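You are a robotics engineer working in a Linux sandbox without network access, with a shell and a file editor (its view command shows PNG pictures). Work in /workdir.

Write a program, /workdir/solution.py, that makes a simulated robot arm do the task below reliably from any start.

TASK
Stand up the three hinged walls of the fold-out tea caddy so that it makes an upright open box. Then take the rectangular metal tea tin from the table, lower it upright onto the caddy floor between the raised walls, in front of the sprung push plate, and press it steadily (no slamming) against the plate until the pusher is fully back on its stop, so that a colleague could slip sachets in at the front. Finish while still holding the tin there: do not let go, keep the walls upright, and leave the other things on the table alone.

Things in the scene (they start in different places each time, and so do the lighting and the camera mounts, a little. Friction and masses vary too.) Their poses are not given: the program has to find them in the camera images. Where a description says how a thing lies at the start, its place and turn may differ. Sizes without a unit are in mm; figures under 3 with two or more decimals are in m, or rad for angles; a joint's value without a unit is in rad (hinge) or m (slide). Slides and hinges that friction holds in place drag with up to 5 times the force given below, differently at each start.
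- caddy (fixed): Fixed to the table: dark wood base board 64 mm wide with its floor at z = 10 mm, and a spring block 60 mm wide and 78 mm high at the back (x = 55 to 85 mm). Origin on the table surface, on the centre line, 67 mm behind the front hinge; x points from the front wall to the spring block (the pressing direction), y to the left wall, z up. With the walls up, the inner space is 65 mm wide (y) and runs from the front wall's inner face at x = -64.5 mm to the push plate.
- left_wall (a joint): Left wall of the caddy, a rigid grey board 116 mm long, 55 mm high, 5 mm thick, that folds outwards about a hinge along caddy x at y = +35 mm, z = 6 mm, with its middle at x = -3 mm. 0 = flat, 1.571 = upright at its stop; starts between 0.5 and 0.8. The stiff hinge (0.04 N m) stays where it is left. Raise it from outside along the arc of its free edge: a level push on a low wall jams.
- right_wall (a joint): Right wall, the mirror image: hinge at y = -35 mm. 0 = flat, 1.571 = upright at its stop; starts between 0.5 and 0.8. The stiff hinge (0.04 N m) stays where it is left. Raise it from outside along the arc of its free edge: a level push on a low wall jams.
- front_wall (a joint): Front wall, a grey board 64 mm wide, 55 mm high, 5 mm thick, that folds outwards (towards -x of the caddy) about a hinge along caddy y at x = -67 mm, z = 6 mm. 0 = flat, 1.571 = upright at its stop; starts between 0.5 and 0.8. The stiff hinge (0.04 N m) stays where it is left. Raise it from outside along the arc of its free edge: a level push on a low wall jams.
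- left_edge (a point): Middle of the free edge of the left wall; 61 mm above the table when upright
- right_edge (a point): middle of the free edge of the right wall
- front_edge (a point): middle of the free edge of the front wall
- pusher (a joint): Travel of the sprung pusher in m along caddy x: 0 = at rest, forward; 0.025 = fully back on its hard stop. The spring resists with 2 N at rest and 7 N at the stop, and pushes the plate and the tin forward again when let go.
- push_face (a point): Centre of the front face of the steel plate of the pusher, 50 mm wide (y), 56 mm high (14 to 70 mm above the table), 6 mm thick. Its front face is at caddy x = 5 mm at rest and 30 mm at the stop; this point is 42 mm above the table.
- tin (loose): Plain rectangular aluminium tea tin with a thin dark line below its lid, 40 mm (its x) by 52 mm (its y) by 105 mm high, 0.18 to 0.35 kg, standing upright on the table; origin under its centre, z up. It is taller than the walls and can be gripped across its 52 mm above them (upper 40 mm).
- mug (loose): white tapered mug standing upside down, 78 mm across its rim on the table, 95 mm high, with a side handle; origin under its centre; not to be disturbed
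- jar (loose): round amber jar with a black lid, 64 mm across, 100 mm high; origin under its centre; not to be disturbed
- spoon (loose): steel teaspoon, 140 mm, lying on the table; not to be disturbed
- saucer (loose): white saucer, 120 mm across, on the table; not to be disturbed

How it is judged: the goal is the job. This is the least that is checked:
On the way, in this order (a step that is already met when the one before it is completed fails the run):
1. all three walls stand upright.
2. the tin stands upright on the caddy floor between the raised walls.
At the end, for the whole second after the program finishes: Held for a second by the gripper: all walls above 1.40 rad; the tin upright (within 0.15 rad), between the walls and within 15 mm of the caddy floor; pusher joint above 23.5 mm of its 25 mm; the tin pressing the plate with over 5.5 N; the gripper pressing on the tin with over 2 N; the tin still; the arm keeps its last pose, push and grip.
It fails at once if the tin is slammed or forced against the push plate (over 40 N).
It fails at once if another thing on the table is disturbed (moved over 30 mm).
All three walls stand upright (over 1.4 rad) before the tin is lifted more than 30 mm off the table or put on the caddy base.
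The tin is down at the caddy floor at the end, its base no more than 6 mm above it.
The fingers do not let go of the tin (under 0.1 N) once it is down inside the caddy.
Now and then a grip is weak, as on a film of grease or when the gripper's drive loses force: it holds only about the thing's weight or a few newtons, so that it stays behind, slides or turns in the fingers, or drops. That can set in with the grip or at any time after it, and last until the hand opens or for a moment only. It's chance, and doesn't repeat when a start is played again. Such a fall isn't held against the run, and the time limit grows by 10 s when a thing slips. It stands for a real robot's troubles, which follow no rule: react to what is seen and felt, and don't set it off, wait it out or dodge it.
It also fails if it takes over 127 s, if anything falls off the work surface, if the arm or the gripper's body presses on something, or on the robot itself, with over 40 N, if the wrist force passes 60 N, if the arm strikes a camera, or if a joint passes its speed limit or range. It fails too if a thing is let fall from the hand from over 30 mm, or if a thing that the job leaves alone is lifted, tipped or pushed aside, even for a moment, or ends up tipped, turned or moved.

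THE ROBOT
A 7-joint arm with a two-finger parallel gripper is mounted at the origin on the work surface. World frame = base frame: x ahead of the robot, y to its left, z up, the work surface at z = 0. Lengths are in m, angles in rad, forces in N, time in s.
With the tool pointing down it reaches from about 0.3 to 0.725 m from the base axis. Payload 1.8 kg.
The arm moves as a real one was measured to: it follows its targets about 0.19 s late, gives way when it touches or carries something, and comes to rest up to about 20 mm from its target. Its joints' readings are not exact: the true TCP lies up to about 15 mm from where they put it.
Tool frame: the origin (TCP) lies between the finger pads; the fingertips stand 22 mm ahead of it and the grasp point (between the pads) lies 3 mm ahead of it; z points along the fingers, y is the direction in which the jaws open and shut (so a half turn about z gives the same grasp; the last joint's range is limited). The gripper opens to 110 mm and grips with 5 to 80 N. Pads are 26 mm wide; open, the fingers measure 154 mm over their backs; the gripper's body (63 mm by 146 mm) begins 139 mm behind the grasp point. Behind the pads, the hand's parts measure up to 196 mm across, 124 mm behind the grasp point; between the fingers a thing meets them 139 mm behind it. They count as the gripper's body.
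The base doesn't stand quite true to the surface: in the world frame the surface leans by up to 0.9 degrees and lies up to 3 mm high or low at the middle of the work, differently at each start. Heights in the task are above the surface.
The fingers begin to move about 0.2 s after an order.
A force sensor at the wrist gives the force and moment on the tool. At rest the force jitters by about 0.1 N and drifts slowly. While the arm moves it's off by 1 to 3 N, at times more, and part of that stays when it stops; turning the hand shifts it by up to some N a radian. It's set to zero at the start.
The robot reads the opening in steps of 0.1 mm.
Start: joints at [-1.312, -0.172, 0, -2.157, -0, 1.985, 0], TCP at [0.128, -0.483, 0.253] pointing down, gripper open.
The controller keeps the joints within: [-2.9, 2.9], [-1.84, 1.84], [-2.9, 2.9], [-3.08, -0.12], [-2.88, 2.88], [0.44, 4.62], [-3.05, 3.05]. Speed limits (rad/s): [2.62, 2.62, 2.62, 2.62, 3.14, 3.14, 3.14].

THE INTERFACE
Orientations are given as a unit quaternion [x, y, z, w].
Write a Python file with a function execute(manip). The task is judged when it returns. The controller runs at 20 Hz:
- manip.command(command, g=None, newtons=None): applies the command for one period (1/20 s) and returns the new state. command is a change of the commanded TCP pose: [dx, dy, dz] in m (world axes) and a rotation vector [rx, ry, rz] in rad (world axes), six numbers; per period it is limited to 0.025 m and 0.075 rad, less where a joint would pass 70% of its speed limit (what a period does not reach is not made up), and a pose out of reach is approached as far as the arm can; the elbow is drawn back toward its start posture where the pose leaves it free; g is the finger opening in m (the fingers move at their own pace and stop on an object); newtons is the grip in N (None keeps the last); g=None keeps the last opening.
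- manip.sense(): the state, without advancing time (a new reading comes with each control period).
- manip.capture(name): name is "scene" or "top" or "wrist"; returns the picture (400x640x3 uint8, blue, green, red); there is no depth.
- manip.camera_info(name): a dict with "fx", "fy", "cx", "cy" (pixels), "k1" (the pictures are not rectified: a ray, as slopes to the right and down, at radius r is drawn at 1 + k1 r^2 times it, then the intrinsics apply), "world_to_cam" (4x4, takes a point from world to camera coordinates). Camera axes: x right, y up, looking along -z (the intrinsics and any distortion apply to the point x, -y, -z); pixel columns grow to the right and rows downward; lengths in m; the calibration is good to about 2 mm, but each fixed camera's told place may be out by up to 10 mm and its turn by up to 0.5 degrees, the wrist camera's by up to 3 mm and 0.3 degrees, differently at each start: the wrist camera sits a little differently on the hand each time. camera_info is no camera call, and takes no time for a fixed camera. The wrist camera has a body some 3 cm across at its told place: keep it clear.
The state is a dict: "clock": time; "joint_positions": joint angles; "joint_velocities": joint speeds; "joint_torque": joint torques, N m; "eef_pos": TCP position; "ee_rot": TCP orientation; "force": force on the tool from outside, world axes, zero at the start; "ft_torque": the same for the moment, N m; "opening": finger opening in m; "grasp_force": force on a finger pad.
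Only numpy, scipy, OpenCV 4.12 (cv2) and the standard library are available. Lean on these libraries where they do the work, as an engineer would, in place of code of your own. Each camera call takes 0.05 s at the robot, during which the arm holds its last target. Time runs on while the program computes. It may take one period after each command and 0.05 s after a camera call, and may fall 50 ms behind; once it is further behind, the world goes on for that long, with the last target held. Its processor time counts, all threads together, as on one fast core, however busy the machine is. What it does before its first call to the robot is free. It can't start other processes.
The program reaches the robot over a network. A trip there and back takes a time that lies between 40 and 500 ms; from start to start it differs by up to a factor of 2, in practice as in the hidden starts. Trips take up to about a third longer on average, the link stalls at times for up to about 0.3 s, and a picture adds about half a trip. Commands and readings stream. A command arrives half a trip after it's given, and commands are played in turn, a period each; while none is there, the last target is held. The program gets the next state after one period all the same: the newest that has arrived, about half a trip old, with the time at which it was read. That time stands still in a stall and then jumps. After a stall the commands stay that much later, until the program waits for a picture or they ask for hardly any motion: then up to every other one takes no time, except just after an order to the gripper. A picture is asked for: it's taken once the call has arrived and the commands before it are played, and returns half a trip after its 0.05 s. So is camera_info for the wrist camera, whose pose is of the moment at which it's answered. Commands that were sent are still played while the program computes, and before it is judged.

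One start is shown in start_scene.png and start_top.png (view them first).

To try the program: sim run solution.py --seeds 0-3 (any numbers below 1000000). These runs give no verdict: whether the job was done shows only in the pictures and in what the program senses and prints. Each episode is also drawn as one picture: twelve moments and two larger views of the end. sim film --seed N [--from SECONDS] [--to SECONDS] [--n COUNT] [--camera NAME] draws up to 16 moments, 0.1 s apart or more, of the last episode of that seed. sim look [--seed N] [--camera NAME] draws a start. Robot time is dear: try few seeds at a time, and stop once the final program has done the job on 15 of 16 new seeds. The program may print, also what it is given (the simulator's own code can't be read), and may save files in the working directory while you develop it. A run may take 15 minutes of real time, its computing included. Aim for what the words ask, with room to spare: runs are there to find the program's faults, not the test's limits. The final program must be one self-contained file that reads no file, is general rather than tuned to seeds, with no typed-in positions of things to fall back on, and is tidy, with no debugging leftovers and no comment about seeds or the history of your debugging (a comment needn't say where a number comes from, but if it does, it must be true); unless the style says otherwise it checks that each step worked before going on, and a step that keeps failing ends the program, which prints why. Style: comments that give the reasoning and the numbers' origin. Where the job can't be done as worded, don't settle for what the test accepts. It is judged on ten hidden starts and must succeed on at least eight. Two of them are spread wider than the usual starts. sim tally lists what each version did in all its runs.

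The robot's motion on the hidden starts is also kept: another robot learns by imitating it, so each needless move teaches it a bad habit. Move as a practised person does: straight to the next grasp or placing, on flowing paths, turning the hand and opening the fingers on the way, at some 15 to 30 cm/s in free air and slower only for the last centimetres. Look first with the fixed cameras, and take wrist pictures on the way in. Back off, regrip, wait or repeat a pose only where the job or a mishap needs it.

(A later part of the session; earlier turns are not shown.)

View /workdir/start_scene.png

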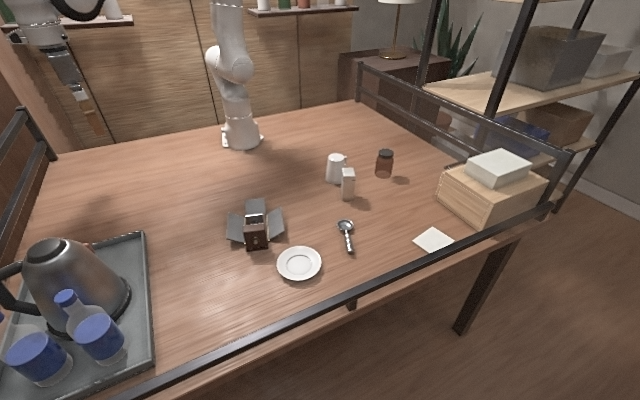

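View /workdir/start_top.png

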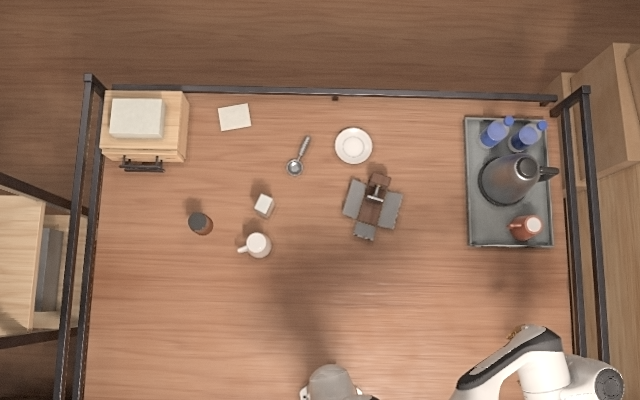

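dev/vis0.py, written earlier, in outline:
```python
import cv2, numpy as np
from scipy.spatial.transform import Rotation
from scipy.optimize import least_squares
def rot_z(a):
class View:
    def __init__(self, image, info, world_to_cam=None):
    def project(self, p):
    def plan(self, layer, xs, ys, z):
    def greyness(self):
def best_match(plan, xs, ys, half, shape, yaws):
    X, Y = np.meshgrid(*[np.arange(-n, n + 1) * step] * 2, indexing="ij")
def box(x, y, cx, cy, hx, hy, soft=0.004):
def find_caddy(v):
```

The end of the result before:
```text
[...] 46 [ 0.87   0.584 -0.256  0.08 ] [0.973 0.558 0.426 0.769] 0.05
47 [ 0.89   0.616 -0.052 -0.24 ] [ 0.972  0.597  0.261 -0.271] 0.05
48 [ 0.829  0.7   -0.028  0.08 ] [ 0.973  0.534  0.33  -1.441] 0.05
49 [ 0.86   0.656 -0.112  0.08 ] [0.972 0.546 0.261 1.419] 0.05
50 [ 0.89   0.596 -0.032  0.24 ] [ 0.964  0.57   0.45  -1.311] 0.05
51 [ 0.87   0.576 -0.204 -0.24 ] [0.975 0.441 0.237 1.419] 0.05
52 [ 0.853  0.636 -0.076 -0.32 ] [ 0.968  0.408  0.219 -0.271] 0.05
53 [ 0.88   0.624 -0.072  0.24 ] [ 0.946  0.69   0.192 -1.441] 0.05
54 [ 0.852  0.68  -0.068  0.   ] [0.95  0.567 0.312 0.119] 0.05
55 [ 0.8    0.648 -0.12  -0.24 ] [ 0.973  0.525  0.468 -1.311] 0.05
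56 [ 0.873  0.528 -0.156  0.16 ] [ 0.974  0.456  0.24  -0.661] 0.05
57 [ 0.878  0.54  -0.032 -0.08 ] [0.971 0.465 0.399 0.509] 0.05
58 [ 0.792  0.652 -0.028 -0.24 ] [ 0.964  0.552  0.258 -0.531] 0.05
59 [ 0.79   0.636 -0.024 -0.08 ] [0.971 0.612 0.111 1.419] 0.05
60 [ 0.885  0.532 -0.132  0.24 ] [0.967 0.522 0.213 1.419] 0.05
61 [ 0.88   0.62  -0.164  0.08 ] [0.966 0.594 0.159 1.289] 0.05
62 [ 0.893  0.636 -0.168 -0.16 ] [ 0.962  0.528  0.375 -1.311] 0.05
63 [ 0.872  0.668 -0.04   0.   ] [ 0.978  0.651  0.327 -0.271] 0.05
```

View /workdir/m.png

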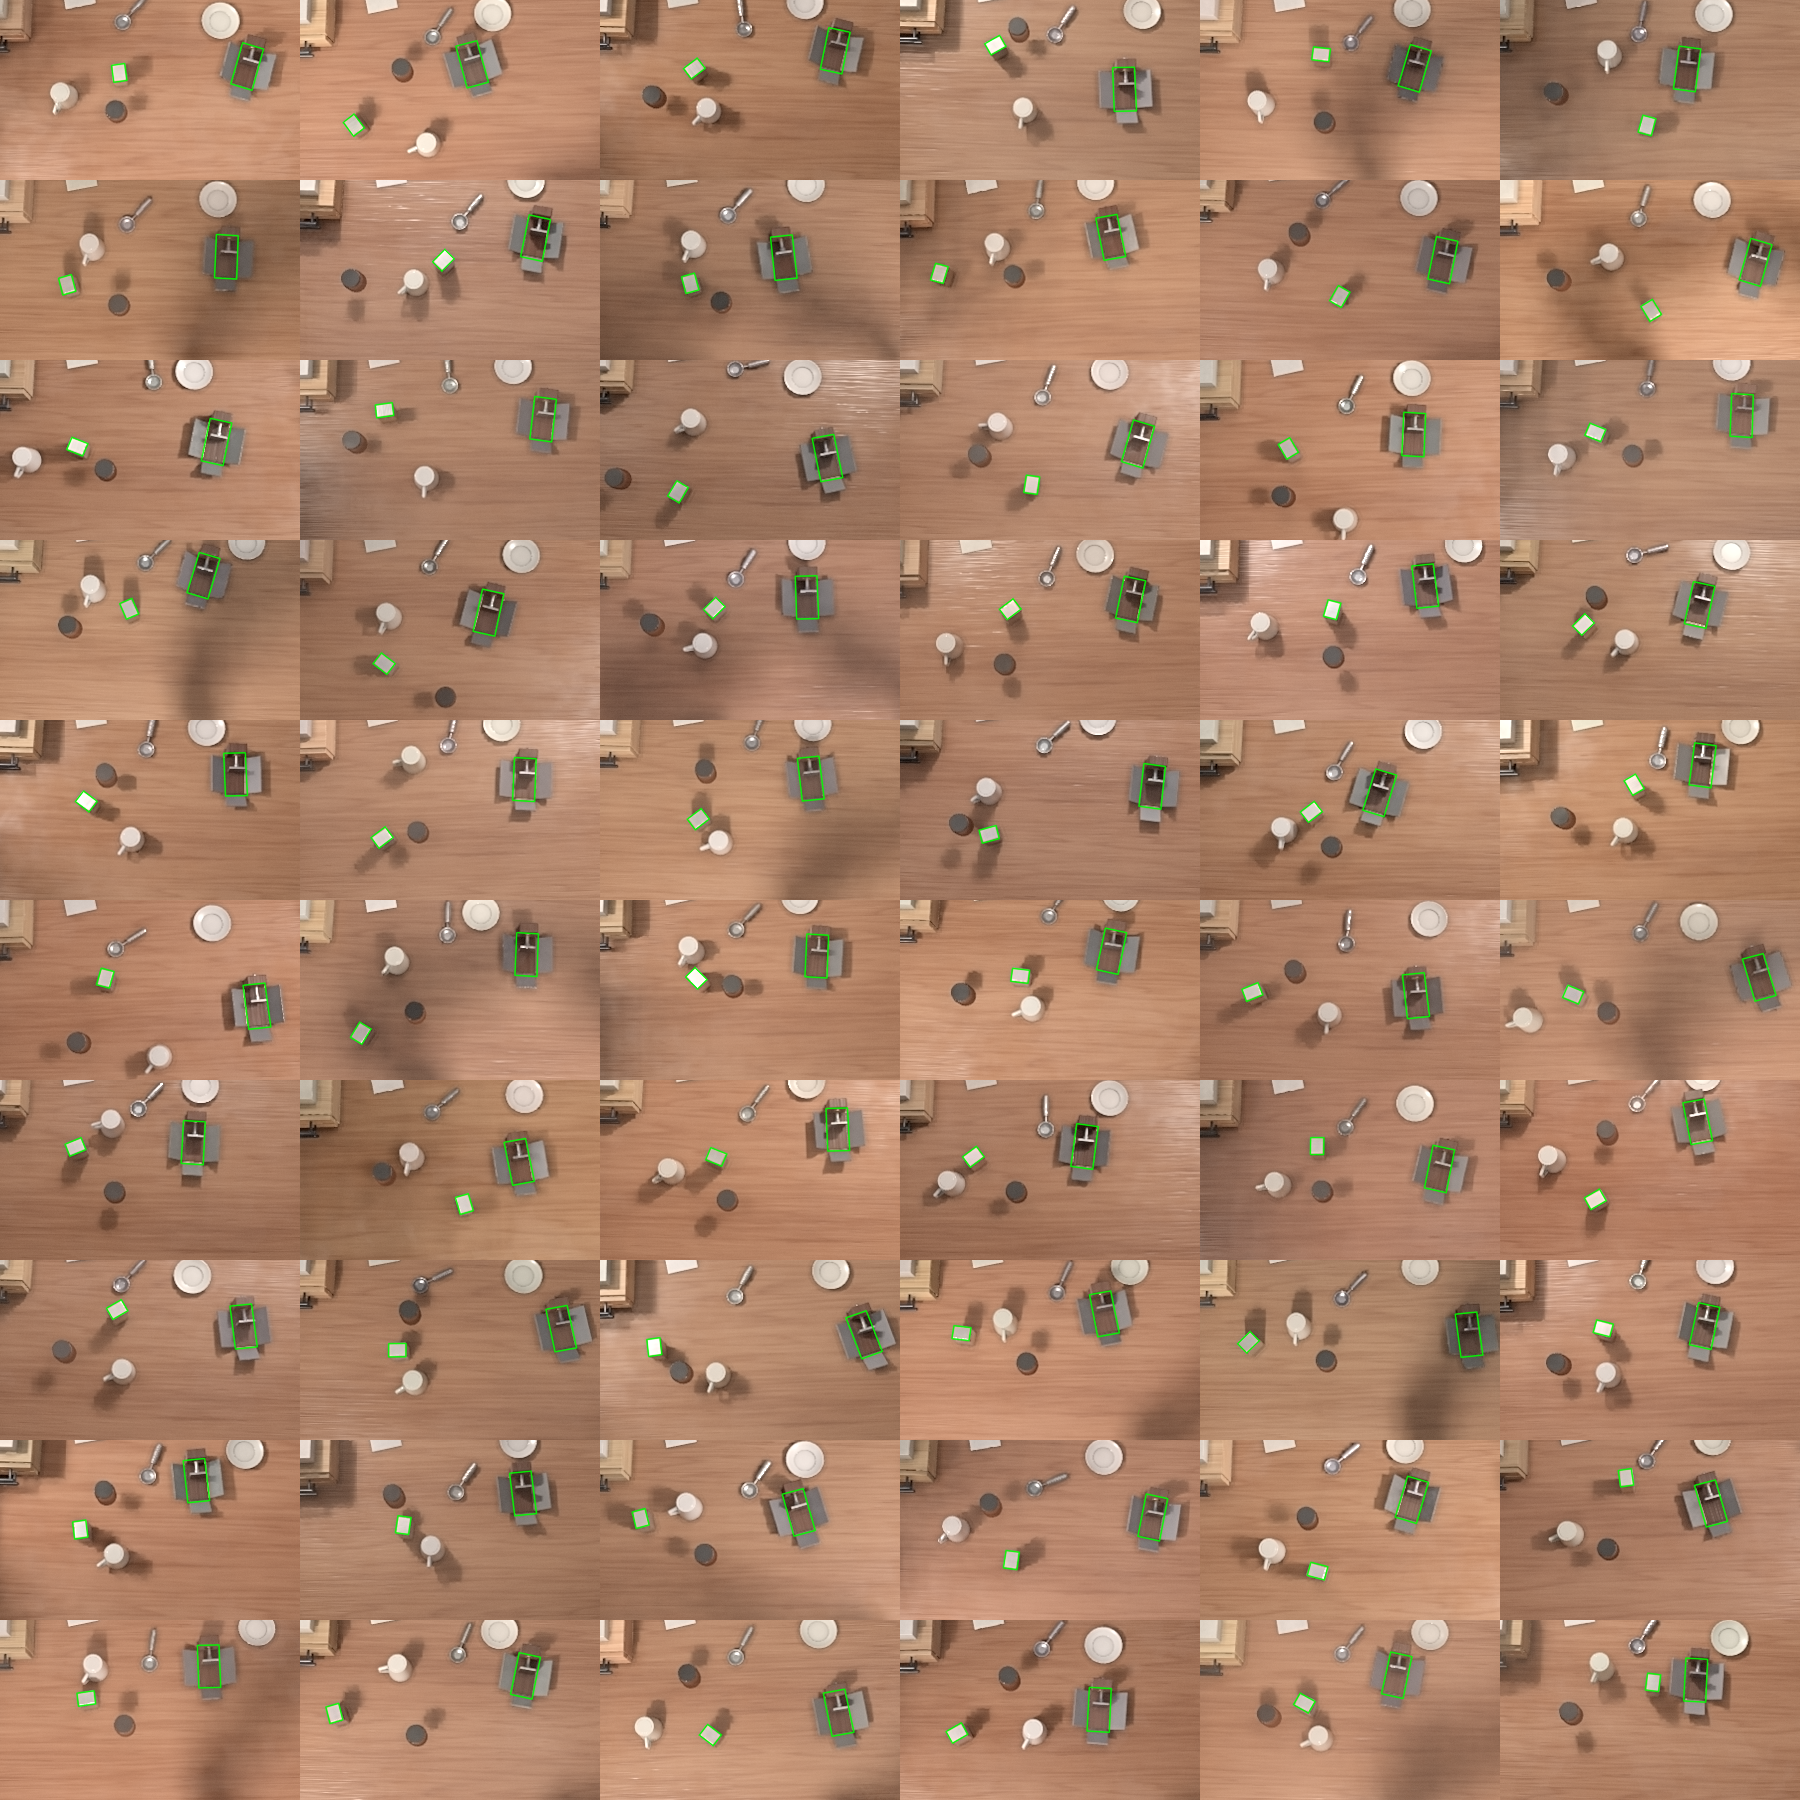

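```bash
cd /workdir; cat dev/vis0.py > dev/p1.py; cat >> dev/p1.py <<'E'
import pickle,os
def down(yaw): return Rotation.from_matrix(rot_z(yaw)@np.diag([1.,-1,-1]))
def execute(m):
    log=[];pics=[]
    s=m.sense()
    st=dict(p=np.array([0.128,-0.483,0.253]),R=down(-1.312))
    def step(p,R,g=None):
        s=m.command(np.r_[p-st['p'],(R*st['R'].inv()).as_rotvec()],g)
        st['p']=p.copy();st['R']=R;log.append((p.copy(),R.as_quat(),s));return s
    def move(p,yaw,T,g=None):
        p0,R0=st['p'],st['R'];rv=(down(yaw)*R0.inv()).as_rotvec();n=int(T*20)
        for i in range(1,n+1):
            u=i/n;u=u*u*(3-2*u);step(p0+u*(np.array(p)-p0),Rotation.from_rotvec(u*rv)*R0,g)
    def hold(n):
        for i in range(n): step(st['p'],st['R'])
    def pic(n='wrist'):
        im=m.capture(n);s=m.sense();pics.append((n,im,m.camera_info(n),s,m.sense(),len(log)))
    pic('top');v=View(pics[0][1],pics[0][2]);_,cx,cy,ca=find_caddy(v);_,tx,ty,ta=find_tin(v)
    print(cx,cy,ca,tx,ty,ta)
    C=lambda x,y,z: rot_z(ca)@[x,y,z]+[cx,cy,0]
    move(C(-.02,0,.15),ca-np.pi/2,3,0.0);hold(4);pic();hold(10)
    move(C(-.02,0,.13),ca,2);hold(10);pic();pic('scene')
    move(C(-.16,0,.13),ca,1);move(C(-.16,0,.05),ca,1);hold(10);pic();pic('scene')
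    f0=m.sense()['force']
    for i in range(120):
        s=step(st['p']-[0,0,.0005],st['R'])
        if s['force'][2]-f0[2]>8: break
    hold(10);pic()
    move(C(-.16,0,.18),ca,1.2)
    move([tx,ty,.17],(ta+np.pi)%np.pi-np.pi/2,2.5,0.07);hold(10);pic()
    k=len(os.listdir('/workdir/data'))
    pickle.dump((log,pics),open(f'/workdir/data/p1_{k}.pkl','wb'))
E
sim run dev/p1.py --seeds 0-1; ls data
```

```text
seed 0: ran (25.52 s, 0.06 s of it while the program computed)
  peaks (forces smoothed over 0.04 s; joint_speed as a share of its limit): {'wrist_N': 12.69, 'joint_speed': 0.36}
  printed:
    0.6200000000000003 -0.20799999999999974 -0.3199999999999992 0.5910000000000004 0.18900000000000056 -1.4407963267948967
seed 1: ran (24.48 s, 0.06 s of it while the program computed)
  peaks (forces smoothed over 0.04 s; joint_speed as a share of its limit): {'wrist_N': 12.45, 'joint_speed': 0.37}
  printed:
    0.6240000000000003 0.05200000000000049 0.24000000000000132 0.42900000000000027 0.40800000000000075 -0.9207963267948971
seed 0 drawn, picture: /workdir/pics/film_4_0.png
seed 1 drawn, picture: /workdir/pics/film_4_1.png
2 run
p0_0.pkl
p0_1.pkl
p1_2.pkl
p1_3.pkl
```

```bash
cd /workdir; python3 -c "import matplotlib" ; cat > dev/a1.py <<'E'
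import pickle,numpy as np,cv2
from scipy.spatial.transform import Rotation as R
np.set_printoptions(precision=1,suppress=True,linewidth=200)
log,pics=pickle.load(open('data/p1_2.pkl','rb'))
for i,(p,q,s) in enumerate(log):
    if i%3==0: print(i,round(s['clock'],2),p*1000,(s['eef_pos']-p)*1000,np.degrees((R.from_quat(s['ee_rot'])*R.from_quat(q).inv()).as_rotvec()),s['force'],round(s['opening']*1000,1))
cv2.imwrite('m.png',np.vstack([np.hstack([p[1] for p in pics[i*3:i*3+3]]+[pics[0][1]*0]*(3-len(pics[i*3:i*3+3]))) for i in range(3)]))
E
python3 dev/a1.py
```

View /workdir/m.png

View /workdir/pics/film_4_1.png

```text
0 0.45 [ 128.4 -482.6  252.9] [-0.4 -0.7 -1.4] [0.2 0.  0. ] [0.  0.1 0.1] 110.5
3 0.59 [ 134.1 -476.2  251.7] [-6.1 -7.  -0.2] [0.2 0.  0. ] [-0.1  0.  -0. ] 110.5
6 0.75 [ 145.9 -463.   249.1] [-18.  -20.2   2.4] [0.2 0.  0. ] [-0.   0.2 -0.2] 110.5
9 0.83 [ 163.3 -443.7  245.4] [-35.4 -39.5   6.1] [0.2 0.  0.1] [-0.   0.1  0. ] 110.5
12 1.01 [ 185.4 -419.1  240.6] [-57.  -63.9  10.8] [0.2 0.1 0.2] [-0.7 -0.2  0.4] 74.9
15 1.15 [ 211.6 -390.   234.9] [-79.5 -90.1  14.3] [0.4 0.2 0.6] [-1.5 -0.8 -0.8] 17.0
18 1.32 [ 241.1 -357.2  228.6] [ -96.3 -110.7   15.5] [1.  0.6 0.9] [-0.5 -0.8  1.2] 0.5
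21 1.41 [ 273.2 -321.4  221.6] [-117.6 -135.5   19.9] [1.2 0.9 1.1] [ 0.5 -0.1 -0.4] 0.4
24 1.62 [ 307.3 -283.5  214.3] [-116.8 -138.2   21.5] [1.4 1.1 1.3] [-1.   0.9 -1.1] 0.4
27 1.79 [ 342.5 -244.4  206.6] [-120.2 -143.    23.6] [1.4 1.1 1.4] [-2.   1.3  0.8] 0.4
30 1.88 [ 378.2 -204.6  198.9] [-137.  -161.6   27.7] [1.3 1.1 1.5] [-0.9  1.2  2.1] 0.4
33 2.1 [ 413.7 -165.2  191.3] [-125.3 -146.7   25.5] [1.1 1.2 1.6] [-0.   0.4 -0.5] 0.4
36 2.23 [ 448.2 -126.8  183.8] [-131.8 -152.    26.9] [0.9 1.2 1.6] [ 3.1  1.6 -0.7] 0.4
39 2.39 [481.  -90.2 176.7] [-127.8 -143.6   26.7] [0.4 1.1 1.6] [1.2 0.9 1.4] 0.4
42 2.55 [511.5 -56.3 170.1] [-125.5 -135.2   26.3] [-0.4  0.9  1.5] [ 0.1  1.  -1. ] 0.4
45 2.67 [538.8 -25.9 164.2] [-129.8 -134.7   25.7] [-0.8  0.8  1.4] [0.1 0.9 2.2] 0.4
48 2.83 [562.4   0.3 159.1] [-119.8 -118.1   23.3] [-0.5  0.3  1.1] [-0.2  0.1  1. ] 0.4
51 2.94 [581.4  21.5 155. ] [-115. -111.   23.] [-0.4  0.1  1. ] [-0.8 -0.3  0.9] 0.4
54 3.14 [595.2  36.8 152. ] [-90.6 -83.4  18.6] [-0.5  0.1  1. ] [0.1 0.5 0.4] 0.4
57 3.27 [603.   45.5 150.3] [-76.5 -68.3  15.7] [-0.4  0.1  0.9] [ 0.3  0.8 -1. ] 0.4
60 3.41 [604.6  47.2 150. ] [-54.7 -44.9  10.8] [-0.2 -0.1  0.9] [1.6 0.2 0.3] 0.4
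63 3.59 [604.6  47.2 150. ] [-29.1 -18.6   4.4] [ 0.3 -0.5  0.8] [ 0.3  0.6 -1.8] 0.4
66 4.72 [604.6  47.2 150. ] [-1.9  0.4 -4.4] [ 0.6 -0.5  0.4] [-0.2  0.4 -0.4] 0.4
69 4.87 [604.6  47.2 150. ] [-1.9  0.4 -4.4] [ 0.6 -0.5  0.4] [-0.   0.3 -0.3] 0.4
72 5.02 [604.6  47.2 150. ] [-1.8  0.2 -4.5] [ 0.5 -0.5  0.4] [-0.2  0.2  0.2] 0.4
75 5.15 [604.6  47.2 149.9] [-1.6 -0.7 -4.8] [ 0.4 -0.4 -0.3] [0.2 0.4 0.5] 0.4
78 5.28 [604.6  47.2 149.1] [-1.3 -1.6 -4.6] [ 0.1 -0.4 -3.5] [0.4 0.5 0. ] 0.4
81 5.46 [604.6  47.2 147.9] [-0.8 -2.7 -4. ] [-0.2 -0.4 -9. ] [0.  0.1 0.2] 0.4
84 5.61 [604.6  47.2 146.3] [-0.4 -3.3 -2.7] [ -0.4  -0.5 -16.3] [-0.2  0.5 -0. ] 0.4
87 5.77 [604.6  47.2 144.4] [-0.3 -3.4 -1.3] [ -0.6  -0.5 -23.8] [ 0.1  0.4 -0. ] 0.4
90 5.89 [604.6  47.2 142.2] [-0.5 -3.3  0.3] [ -0.6  -0.5 -30.4] [-0.2  0.6 -0.6] 0.4
93 6.07 [604.6  47.2 140. ] [-0.7 -3.5  2. ] [ -0.7  -0.5 -33.7] [ 0.8 -0.3  1.1] 0.4
96 6.19 [604.6  47.2 137.8] [-0.8 -3.8  4. ] [ -0.7  -0.5 -37.5] [ 0.1  1.6 -0. ] 0.4
99 6.34 [604.6  47.2 135.6] [-0.9 -4.1  5.7] [ -0.8  -0.5 -38.4] [-0.8  0.2 -0.8] 0.4
102 6.51 [604.6  47.2 133.7] [-1.4 -4.1  6.1] [ -0.8  -0.4 -36.5] [ 0.6 -0.  -0. ] 0.4
105 6.67 [604.6  47.2 132.1] [-2.1 -4.   5.6] [ -0.8  -0.1 -33.3] [-0.3 -0.2  0.8] 0.4
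108 6.8 [604.6  47.2 130.9] [-2.7 -3.9  5. ] [ -0.8   0.1 -30.1] [-0.3  1.3 -1.5] 0.4
111 6.95 [604.6  47.2 130.1] [-3.3 -3.9  3.8] [ -0.8   0.3 -24. ] [-1.3  1.   0.6] 0.4
114 7.09 [604.6  47.2 130. ] [-3.7 -4.   2.4] [ -0.8   0.5 -16.8] [0.1 1.1 0. ] 0.4
117 7.24 [604.6  47.2 130. ] [-3.5 -4.1  1. ] [-0.8  0.6 -9.8] [-0.1  0.1 -0.8] 0.4
120 7.4 [604.6  47.2 130. ] [-3.2 -4.4 -0.1] [-0.9  0.6 -4.5] [0.1 0.2 0. ] 0.4
123 7.54 [604.6  47.2 130. ] [-3.  -4.4 -0.8] [-0.9  0.6 -1.9] [-0.3  0.8  0.2] 0.4
126 9.06 [596.3  45.2 130. ] [ 5.5 -2.1 -2.8] [-0.9  0.7 -0.7] [0.2 0.7 0.4] 0.4
129 9.23 [575.2  40.1 130. ] [26.6  3.1 -2.8] [-0.9  0.7 -0.7] [0.2 0.8 0.5] 0.4
132 9.38 [546.7  33.1 130. ] [55.  10.1 -2.8] [-0.8  0.7 -0.7] [0.1 0.4 0.5] 0.4
135 9.52 [516.5  25.7 130. ] [84.2 17.4 -4. ] [-0.7  0.8 -0.7] [0.8 1.2 0.6] 0.4
138 9.65 [489.8  19.2 130. ] [102.5  21.8  -7.5] [-0.5  1.  -0.6] [ 1.7  0.4 -0. ] 0.4
141 9.8 [472.4  14.9 130. ] [ 99.3  20.6 -10.1] [-0.4  1.3 -0.6] [ 1.2 -0.   1.8] 0.4
144 9.93 [468.6  14.  129.4] [78.7 14.8 -9.1] [-0.4  1.6 -0.6] [ 1.   0.9 -0.8] 0.4
147 10.13 [468.6  14.  121.7] [40.2  4.6  1. ] [-0.6  1.7 -0.6] [1.2 0.3 0.4] 0.4
150 10.28 [468.6  14.  107.5] [17.7 -1.2 16.6] [-0.7  1.7 -0.6] [-0.  -1.   0.9] 0.4
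153 10.34 [468.6  14.   90. ] [10.3 -3.  34.7] [-0.8  1.6 -0.7] [ 0.3 -0.6  0.3] 0.4
156 10.55 [468.6  14.   72.5] [ 1.7 -4.3 50.7] [-0.9  1.1 -0.6] [-0.   0.2  0.1] 0.4
159 10.72 [468.6  14.   58.3] [-0.4 -3.6 55.2] [-0.8  0.7 -0.6] [0.1 0.6 0. ] 0.4
162 10.85 [468.6  14.   50.6] [-1.8 -3.  51.9] [-0.7  0.6 -0.5] [-0.7  1.9  1. ] 0.4
165 11.01 [468.6  14.   50. ] [-2.7 -2.3 37.2] [-0.4  0.6 -0.5] [-0.2  0.4  0.1] 0.4
168 11.15 [468.6  14.   50. ] [-2.8 -1.4 22.7] [-0.2  0.6 -0.6] [ 0.8  0.5 -0.4] 0.4
171 11.32 [468.6  14.   50. ] [-3.3 -0.6  7. ] [ 0.1  0.8 -0.6] [0.2 2.8 0. ] 0.4
174 12.93 [468.6  14.   49.5] [-2.8 -0.1 -1.8] [ 0.2  0.8 -0.6] [ 0.2  0.4 -0. ] 0.4
177 13.08 [468.6  14.   48. ] [-2.8 -0.1 -0.3] [ 0.2  0.8 -0.6] [0.2 0.5 0. ] 0.4
180 13.23 [468.6  14.   46.5] [-2.8 -0.1  1.2] [ 0.2  0.8 -0.6] [0.2 0.5 0. ] 0.4
183 13.37 [468.6  14.   45. ] [-2.7 -0.1  2.7] [ 0.2  0.8 -0.6] [0.4 0.6 0.3] 0.4
186 13.5 [468.6  14.   43.5] [-2.5 -0.1  4.2] [ 0.1  0.8 -0.6] [0.2 0.7 0.2] 0.4
189 13.67 [468.6  14.   42. ] [-2.2 -0.2  5.6] [ 0.1  0.7 -0.6] [0.7 0.7 0.2] 0.4
192 13.83 [468.6  14.   40.5] [-2.  -0.1  5.9] [ 0.1  0.7 -0.6] [ 0.7  0.7 -0.4] 0.4
195 13.97 [468.6  14.   39. ] [-1.9 -0.1  5.9] [ 0.2  0.7 -0.6] [0.3 1.  0.1] 0.4
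198 14.04 [468.6  14.   37.5] [-1.8 -0.1  6.7] [ 0.2  0.7 -0.6] [0.4 0.6 0.3] 0.4
201 14.28 [468.6  14.   36. ] [-1.7 -0.   5.7] [ 0.2  0.7 -0.6] [0.1 0.8 0.4] 0.4
204 14.43 [468.6  14.   34.5] [-1.7 -0.   5.6] [ 0.2  0.7 -0.6] [-0.   1.  -0.3] 0.4
207 14.58 [468.6  14.   33. ] [-1.7 -0.   5.7] [ 0.2  0.7 -0.6] [ 0.1  1.2 -0.1] 0.4
210 14.72 [468.6  14.   31.5] [-1.7  0.   5.8] [ 0.2  0.7 -0.6] [0.3 0.7 0.3] 0.4
213 14.88 [468.6  14.   30. ] [-1.7  0.   5.7] [ 0.2  0.7 -0.6] [0.4 0.8 0.3] 0.4
216 15.0 [468.6  14.   28.5] [-1.7  0.   6. ] [ 0.2  0.7 -0.6] [0.5 0.3 0.3] 0.4
219 15.11 [468.6  14.   27. ] [-1.7  0.   6.5] [ 0.2  0.7 -0.6] [ 0.1 -0.   0.2] 0.4
222 15.28 [468.6  14.   25.5] [-1.6  0.   6.2] [ 0.2  0.7 -0.6] [ 0.1  1.  -0.4] 0.4
225 15.45 [468.6  14.   24. ] [-1.6  0.   6.1] [ 0.2  0.7 -0.6] [0.3 0.5 0.2] 0.4
228 15.57 [468.6  14.   22.5] [-1.6  0.   6.4] [ 0.2  0.7 -0.6] [ 0.1  0.7 -0.3] 0.4
231 15.77 [468.6  14.   21. ] [-1.6  0.1  6. ] [ 0.2  0.7 -0.6] [-0.4  1.2  2.2] 0.4
234 15.93 [468.6  14.   19.5] [-1.5  0.   7.5] [ 0.2  0.7 -0.6] [-1.1  1.1  3. ] 0.4
237 16.07 [468.6  14.   18. ] [-1.5  0.   8.9] [ 0.2  0.7 -0.6] [-1.4  0.8  3.4] 0.4
240 16.2 [468.6  14.   16.5] [-1.5  0.  10.3] [ 0.2  0.7 -0.6] [-1.9  0.8  4.6] 0.4
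243 16.36 [468.6  14.   15. ] [-1.5  0.  11.8] [ 0.2  0.7 -0.6] [-2.1  0.8  5.9] 0.4
246 16.52 [468.6  14.   13.5] [-1.5  0.1 13.2] [ 0.1  0.7 -0.6] [-2.5  0.8  7.2] 0.4
249 16.66 [468.6  14.   12.5] [-1.5  0.1 14.1] [ 0.1  0.6 -0.6] [-2.8  0.9  8.4] 0.4
252 16.83 [468.6  14.   12.5] [-1.5  0.1 14. ] [ 0.1  0.6 -0.6] [-3.2  0.8  9.7] 0.4
255 16.94 [468.6  14.   12.5] [-1.5  0.1 14. ] [ 0.1  0.6 -0.6] [-3.5  0.8 11. ] 0.4
258 17.13 [468.6  14.   12.5] [-1.5  0.1 13.9] [ 0.1  0.6 -0.6] [-4.   0.8 12. ] 0.4
261 18.15 [468.6  14.   19.7] [-1.5  0.1  6.7] [ 0.1  0.6 -0.5] [-3.8  0.9 12. ] 0.4
264 18.27 [468.6  14.   38.7] [ -1.5   0.1 -12.3] [ 0.1  0.6 -0.5] [-3.8  0.9 12. ] 0.4
267 18.37 [468.6  14.   65.5] [ -1.5   0.1 -39.1] [ 0.1  0.6 -0.6] [-3.7  0.9 12.3] 0.4
270 18.56 [468.6  14.   96.2] [ -1.3   0.1 -69.6] [ 0.1  0.5 -0.5] [-4.2  0.7  8.6] 0.4
273 18.67 [468.6  14.  127. ] [ -0.8   0.1 -99.6] [ 0.1  0.5 -0.5] [ 0.3  0.5 -0.1] 0.4
276 18.89 [468.6  14.  153.8] [   1.6   -0.5 -111.8] [ 0.   0.2 -0.6] [-0.8  0.4 -0.1] 0.4
279 19.04 [468.6  14.  172.8] [   4.3   -1.  -103.1] [-0.1  0.2 -0.6] [-0.5  0.2 -0.7] 0.4
282 19.21 [468.6  14.  180. ] [  6.4  -1.3 -71.7] [-0.2 -0.1 -0.6] [-0.2 -0.2  0.4] 0.4
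285 19.35 [468.2  18.1 179.9] [  6.6  -5.7 -41.7] [-0.3 -0.4 -0.8] [ 0.1  0.6 -0. ] 0.4
288 19.51 [467.   29.6 179.6] [  6.6 -17.5 -16.9] [-0.3 -0.6 -1.5] [0.4 1.4 0.8] 0.4
291 19.62 [465.2  47.7 179.1] [  7.7 -35.5  -6.6] [-0.4 -0.7 -2.6] [-0.3  0.7  1. ] 0.4
294 19.75 [462.8  71.2 178.5] [  9.3 -58.2  -3.5] [-0.4 -0.7 -3.9] [-0.2 -0.4  0.2] 7.3
297 19.93 [460.   99.1 177.8] [ 11.  -78.9  -3. ] [-0.4 -0.5 -4.7] [ 0.  -0.4 -0.3] 64.9
300 20.04 [456.9 130.4 177. ] [  13.5 -101.1   -2.2] [-0.4 -0.5 -5.4] [-0.7  0.7 -0.2] 69.4
303 20.23 [453.5 164.1 176.2] [  14.5 -108.7   -1.5] [-0.5 -0.6 -5.4] [0.9 2.2 0.3] 70.0
306 20.39 [450.  199.2 175.3] [  13.7 -114.9   -0.8] [-0.5 -0.6 -5.7] [ 0.4 -0.5  0.3] 70.0
309 20.52 [446.4 234.6 174.4] [  12.1 -125.3   -0.4] [-0.6 -0.6 -6.3] [0.5 0.9 1.1] 70.0
312 20.71 [442.9 269.3 173.5] [   9.6 -127.7   -0.2] [-0.6 -0.6 -6.4] [0.6 0.3 0.4] 70.0
315 20.84 [439.6 302.3 172.7] [  10.6 -137.9    0.6] [-0.6 -0.7 -6.9] [ 0.9 -0.8  0.4] 70.0
318 20.96 [436.6 332.6 171.9] [  11.1 -142.4    1.2] [-0.6 -0.8 -7.2] [-0.3 -0.1 -0.7] 70.0
321 21.11 [433.9 359.2 171.2] [   9.2 -131.6    1.4] [-0.3 -0.8 -6.7] [0.4 1.9 0.3] 70.0
324 21.29 [431.7 381.  170.7] [   5.8 -108.5    0.9] [ 0.3 -0.7 -5.6] [ 1.   1.6 -0.6] 70.0
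327 21.43 [430.1 397.  170.3] [  3.6 -91.9   0.5] [ 0.9 -0.6 -4.8] [1.1 0.7 0.4] 70.0
330 21.59 [429.2 406.2 170. ] [  1.  -69.6  -0.2] [ 1.1 -0.4 -3.6] [-0.7  0.4 -0.2] 70.0
333 21.76 [429. 408. 170.] [ -1.6 -43.5  -1.1] [ 1.2 -0.3 -2.1] [0.4 0.7 0.5] 70.0
336 21.91 [429. 408. 170.] [ -3.4 -23.4  -2. ] [ 1.2 -0.2 -0.9] [-1.1  0.3  0.1] 70.0
339 21.97 [429. 408. 170.] [ -4.  -16.9  -2.4] [ 1.2 -0.1 -0.5] [-0.5  0.8 -0.5] 70.0
342 22.19 [429. 408. 170.] [-5.2 -1.  -3.6] [1.2 0.1 0.4] [-0.   1.6 -0.2] 70.0
Traceback (most recent call last):
  File "<string>", line 1, in <module>
    import matplotlib
ModuleNotFoundError: No module named 'matplotlib'
```

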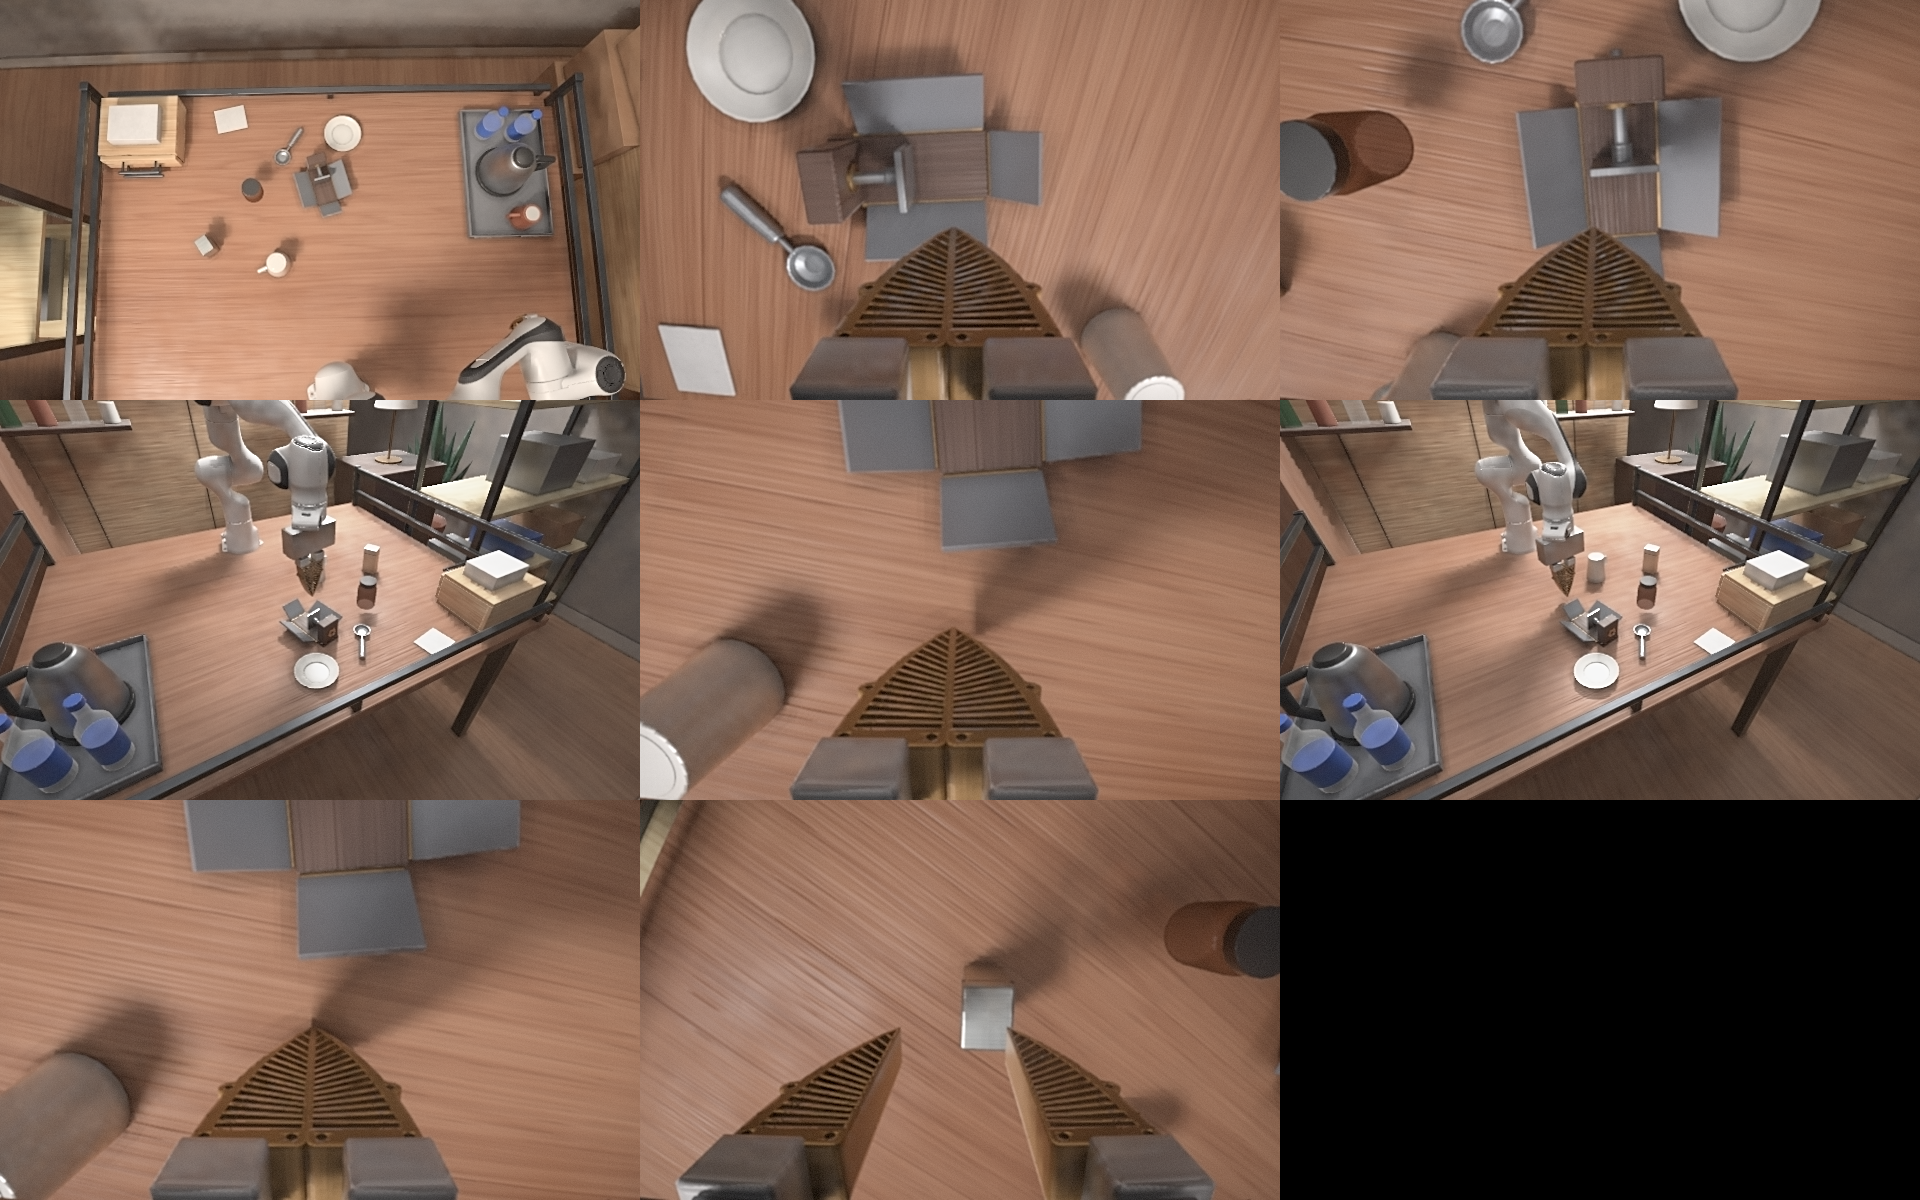

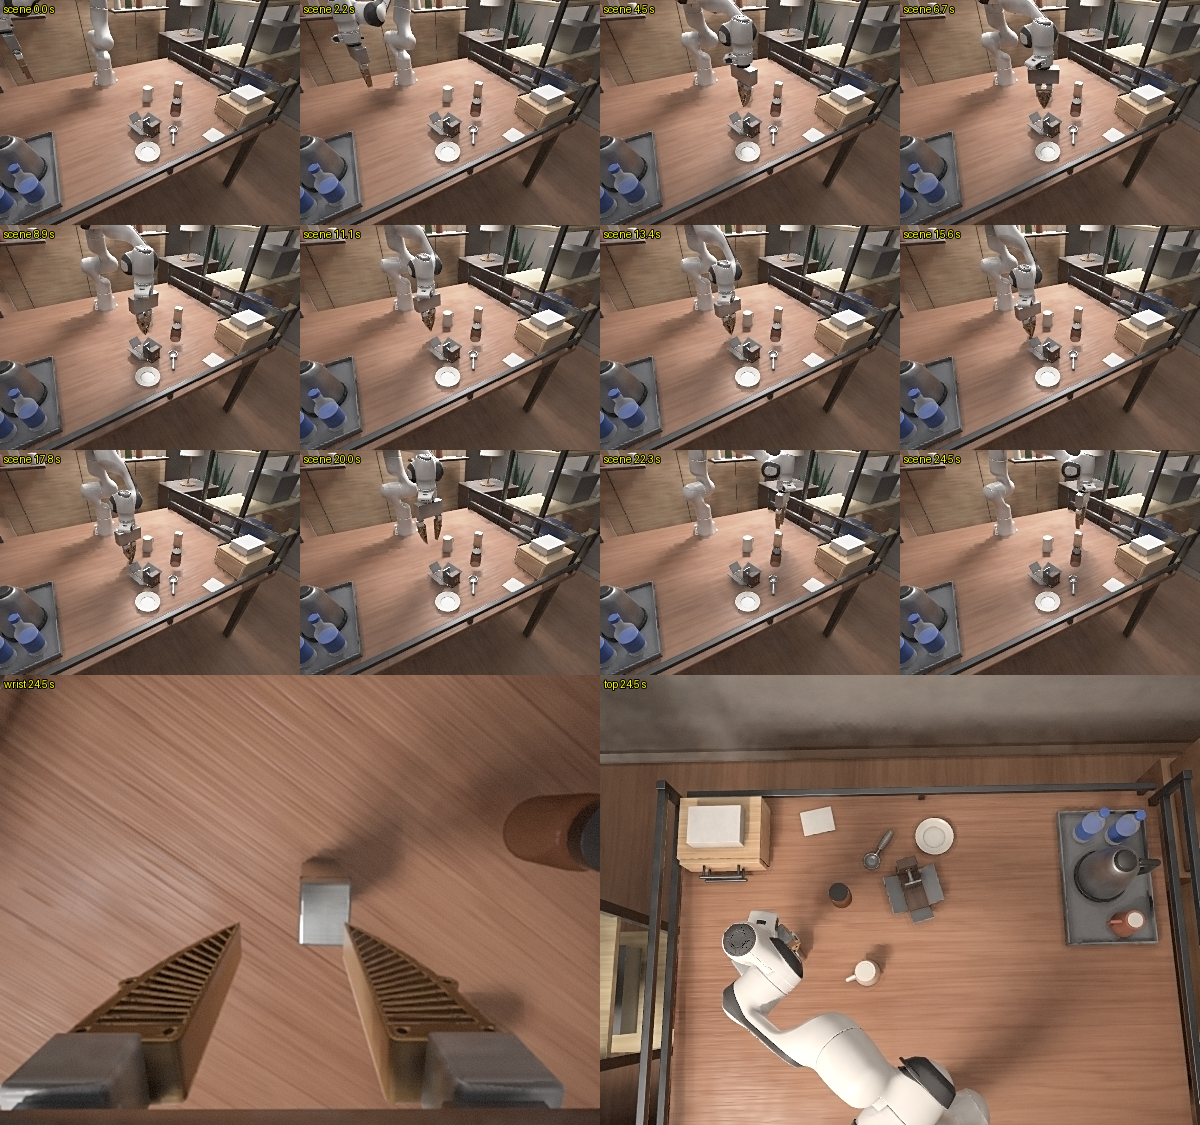

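```bash
cd /workdir; cat > dev/a2.py <<'E'
import sys;sys.path.insert(0,'dev')
from vis0 import *
import pickle
np.set_printoptions(precision=1,suppress=True,linewidth=200)
rows=[]
for k in(2,3):
    log,pics=pickle.load(open(f'data/p1_{k}.pkl','rb'))
    n,im,info,s,s2,i=pics[1]
    v=View(im,info);w=cv2.cvtColor(np.clip(v.warmth*500+40,0,255).astype(np.uint8),cv2.COLOR_GRAY2BGR)
    rows.append(np.hstack([cv2.resize(a[50:290,140:440],None,fx=3,fy=3,interpolation=cv2.INTER_CUBIC) for a in(im,w)]))
    for n,im,info,s,s2,i in pics[1:]: print(n,(s['eef_pos']-log[i-1][0])*1000,(s2['eef_pos']-s['eef_pos'])*1000,s['clock'],s['force'])
    print('touch z',pics[6][3]['eef_pos']*1000)
    n,im,info,s,s2,i=pics[1]
    T=np.eye(4);T[:3,:3]=Rotation.from_quat(s2['ee_rot']).as_matrix();T[:3,3]=s2['eef_pos']
    E=np.linalg.inv(T)@np.linalg.inv(info['world_to_cam'])
    if k==2:
      for px in[(313,228),(290,241),(260,260),(232,286),(198,338),(428,338),(152,388),(180,338)]:
        u=(px[0]-info['cx'])/info['fx'];vv=(px[1]-info['cy'])/info['fy'];r2=u*u+vv*vv;d=1+info['k1']*r2
        ray=E[:3,:3]@[u/d,-vv/d,-1];t=(0.013-E[0,3])/ray[0];print(px,(E[:3,3]+t*ray)*1000)
cv2.imwrite('m.png',np.vstack(rows))
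E
python3 dev/a2.py
```

View /workdir/m.png

```text
wrist [-2.1  0.6 -4.7] [ 0.2 -0.1  0.2] 4.2333 [ 0.3 -0.1 -0.3]
wrist [-2.9 -4.  -2.6] [ 0.  -0.  -0.1] 8.1 [0.3 0.6 0.4]
scene [-2.8 -4.1 -2.8] [0. 0. 0.] 8.925 [0.1 0.7 0.4]
wrist [-2.8 -0.  -2.3] [ 0. -0.  0.] 11.9917 [ 0.4  0.3 -0.1]
scene [-2.8 -0.1 -2.3] [0. 0. 0.] 12.875 [ 0.3  0.6 -0.1]
wrist [-1.5  0.1 13.9] [ 0. -0.  0.] 17.725 [-3.9  1.  12.1]
wrist [-1.8 -0.9 -4. ] [-0.1  0.1 -0.1] 22.75 [0.2 1.  0.1]
touch z [467.1  14.1  26.4]
(313, 228) [13.  -2.2 11.7]
(290, 241) [ 13.  -14.8 -11.4]
(260, 260) [ 13.  -27.5 -37.9]
(232, 286) [ 13.  -34.9 -65.1]
(198, 338) [  13.   -37.6 -101.1]
(428, 338) [  13.    38.1 -101. ]
(152, 388) [  13.   -42.9 -123.6]
(180, 338) [  13.   -43.5 -101.3]
wrist [-1.7  2.4 -4.5] [ 0.1 -0.8  0.5] 4.275 [ 0.5 -0.2  0. ]
wrist [-4.9 -0.4 -1.9] [-0.  -0.1 -0.1] 8.3333 [-0.7 -0.5  0.3]
scene [-5.  -0.5 -2. ] [0. 0. 0.] 9.3167 [-0.8 -0.1  0. ]
wrist [-2.6  0.6 -2.6] [ 0. -0. -0.] 12.4417 [-0.7  0.3 -0. ]
scene [-2.6  0.5 -2.6] [0. 0. 0.] 13.3167 [-0.4  0.  -0.1]
wrist [-1.5 -0.1 14.9] [-0. -0.  0.] 18.25 [-4.3  1.2 12. ]
wrist [-1.8 -0.1 -4. ] [-0.   0.1 -0. ] 23.625 [-0.6 -0.3 -0.2]
touch z [ 466.6 -157.8   25.9]
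```

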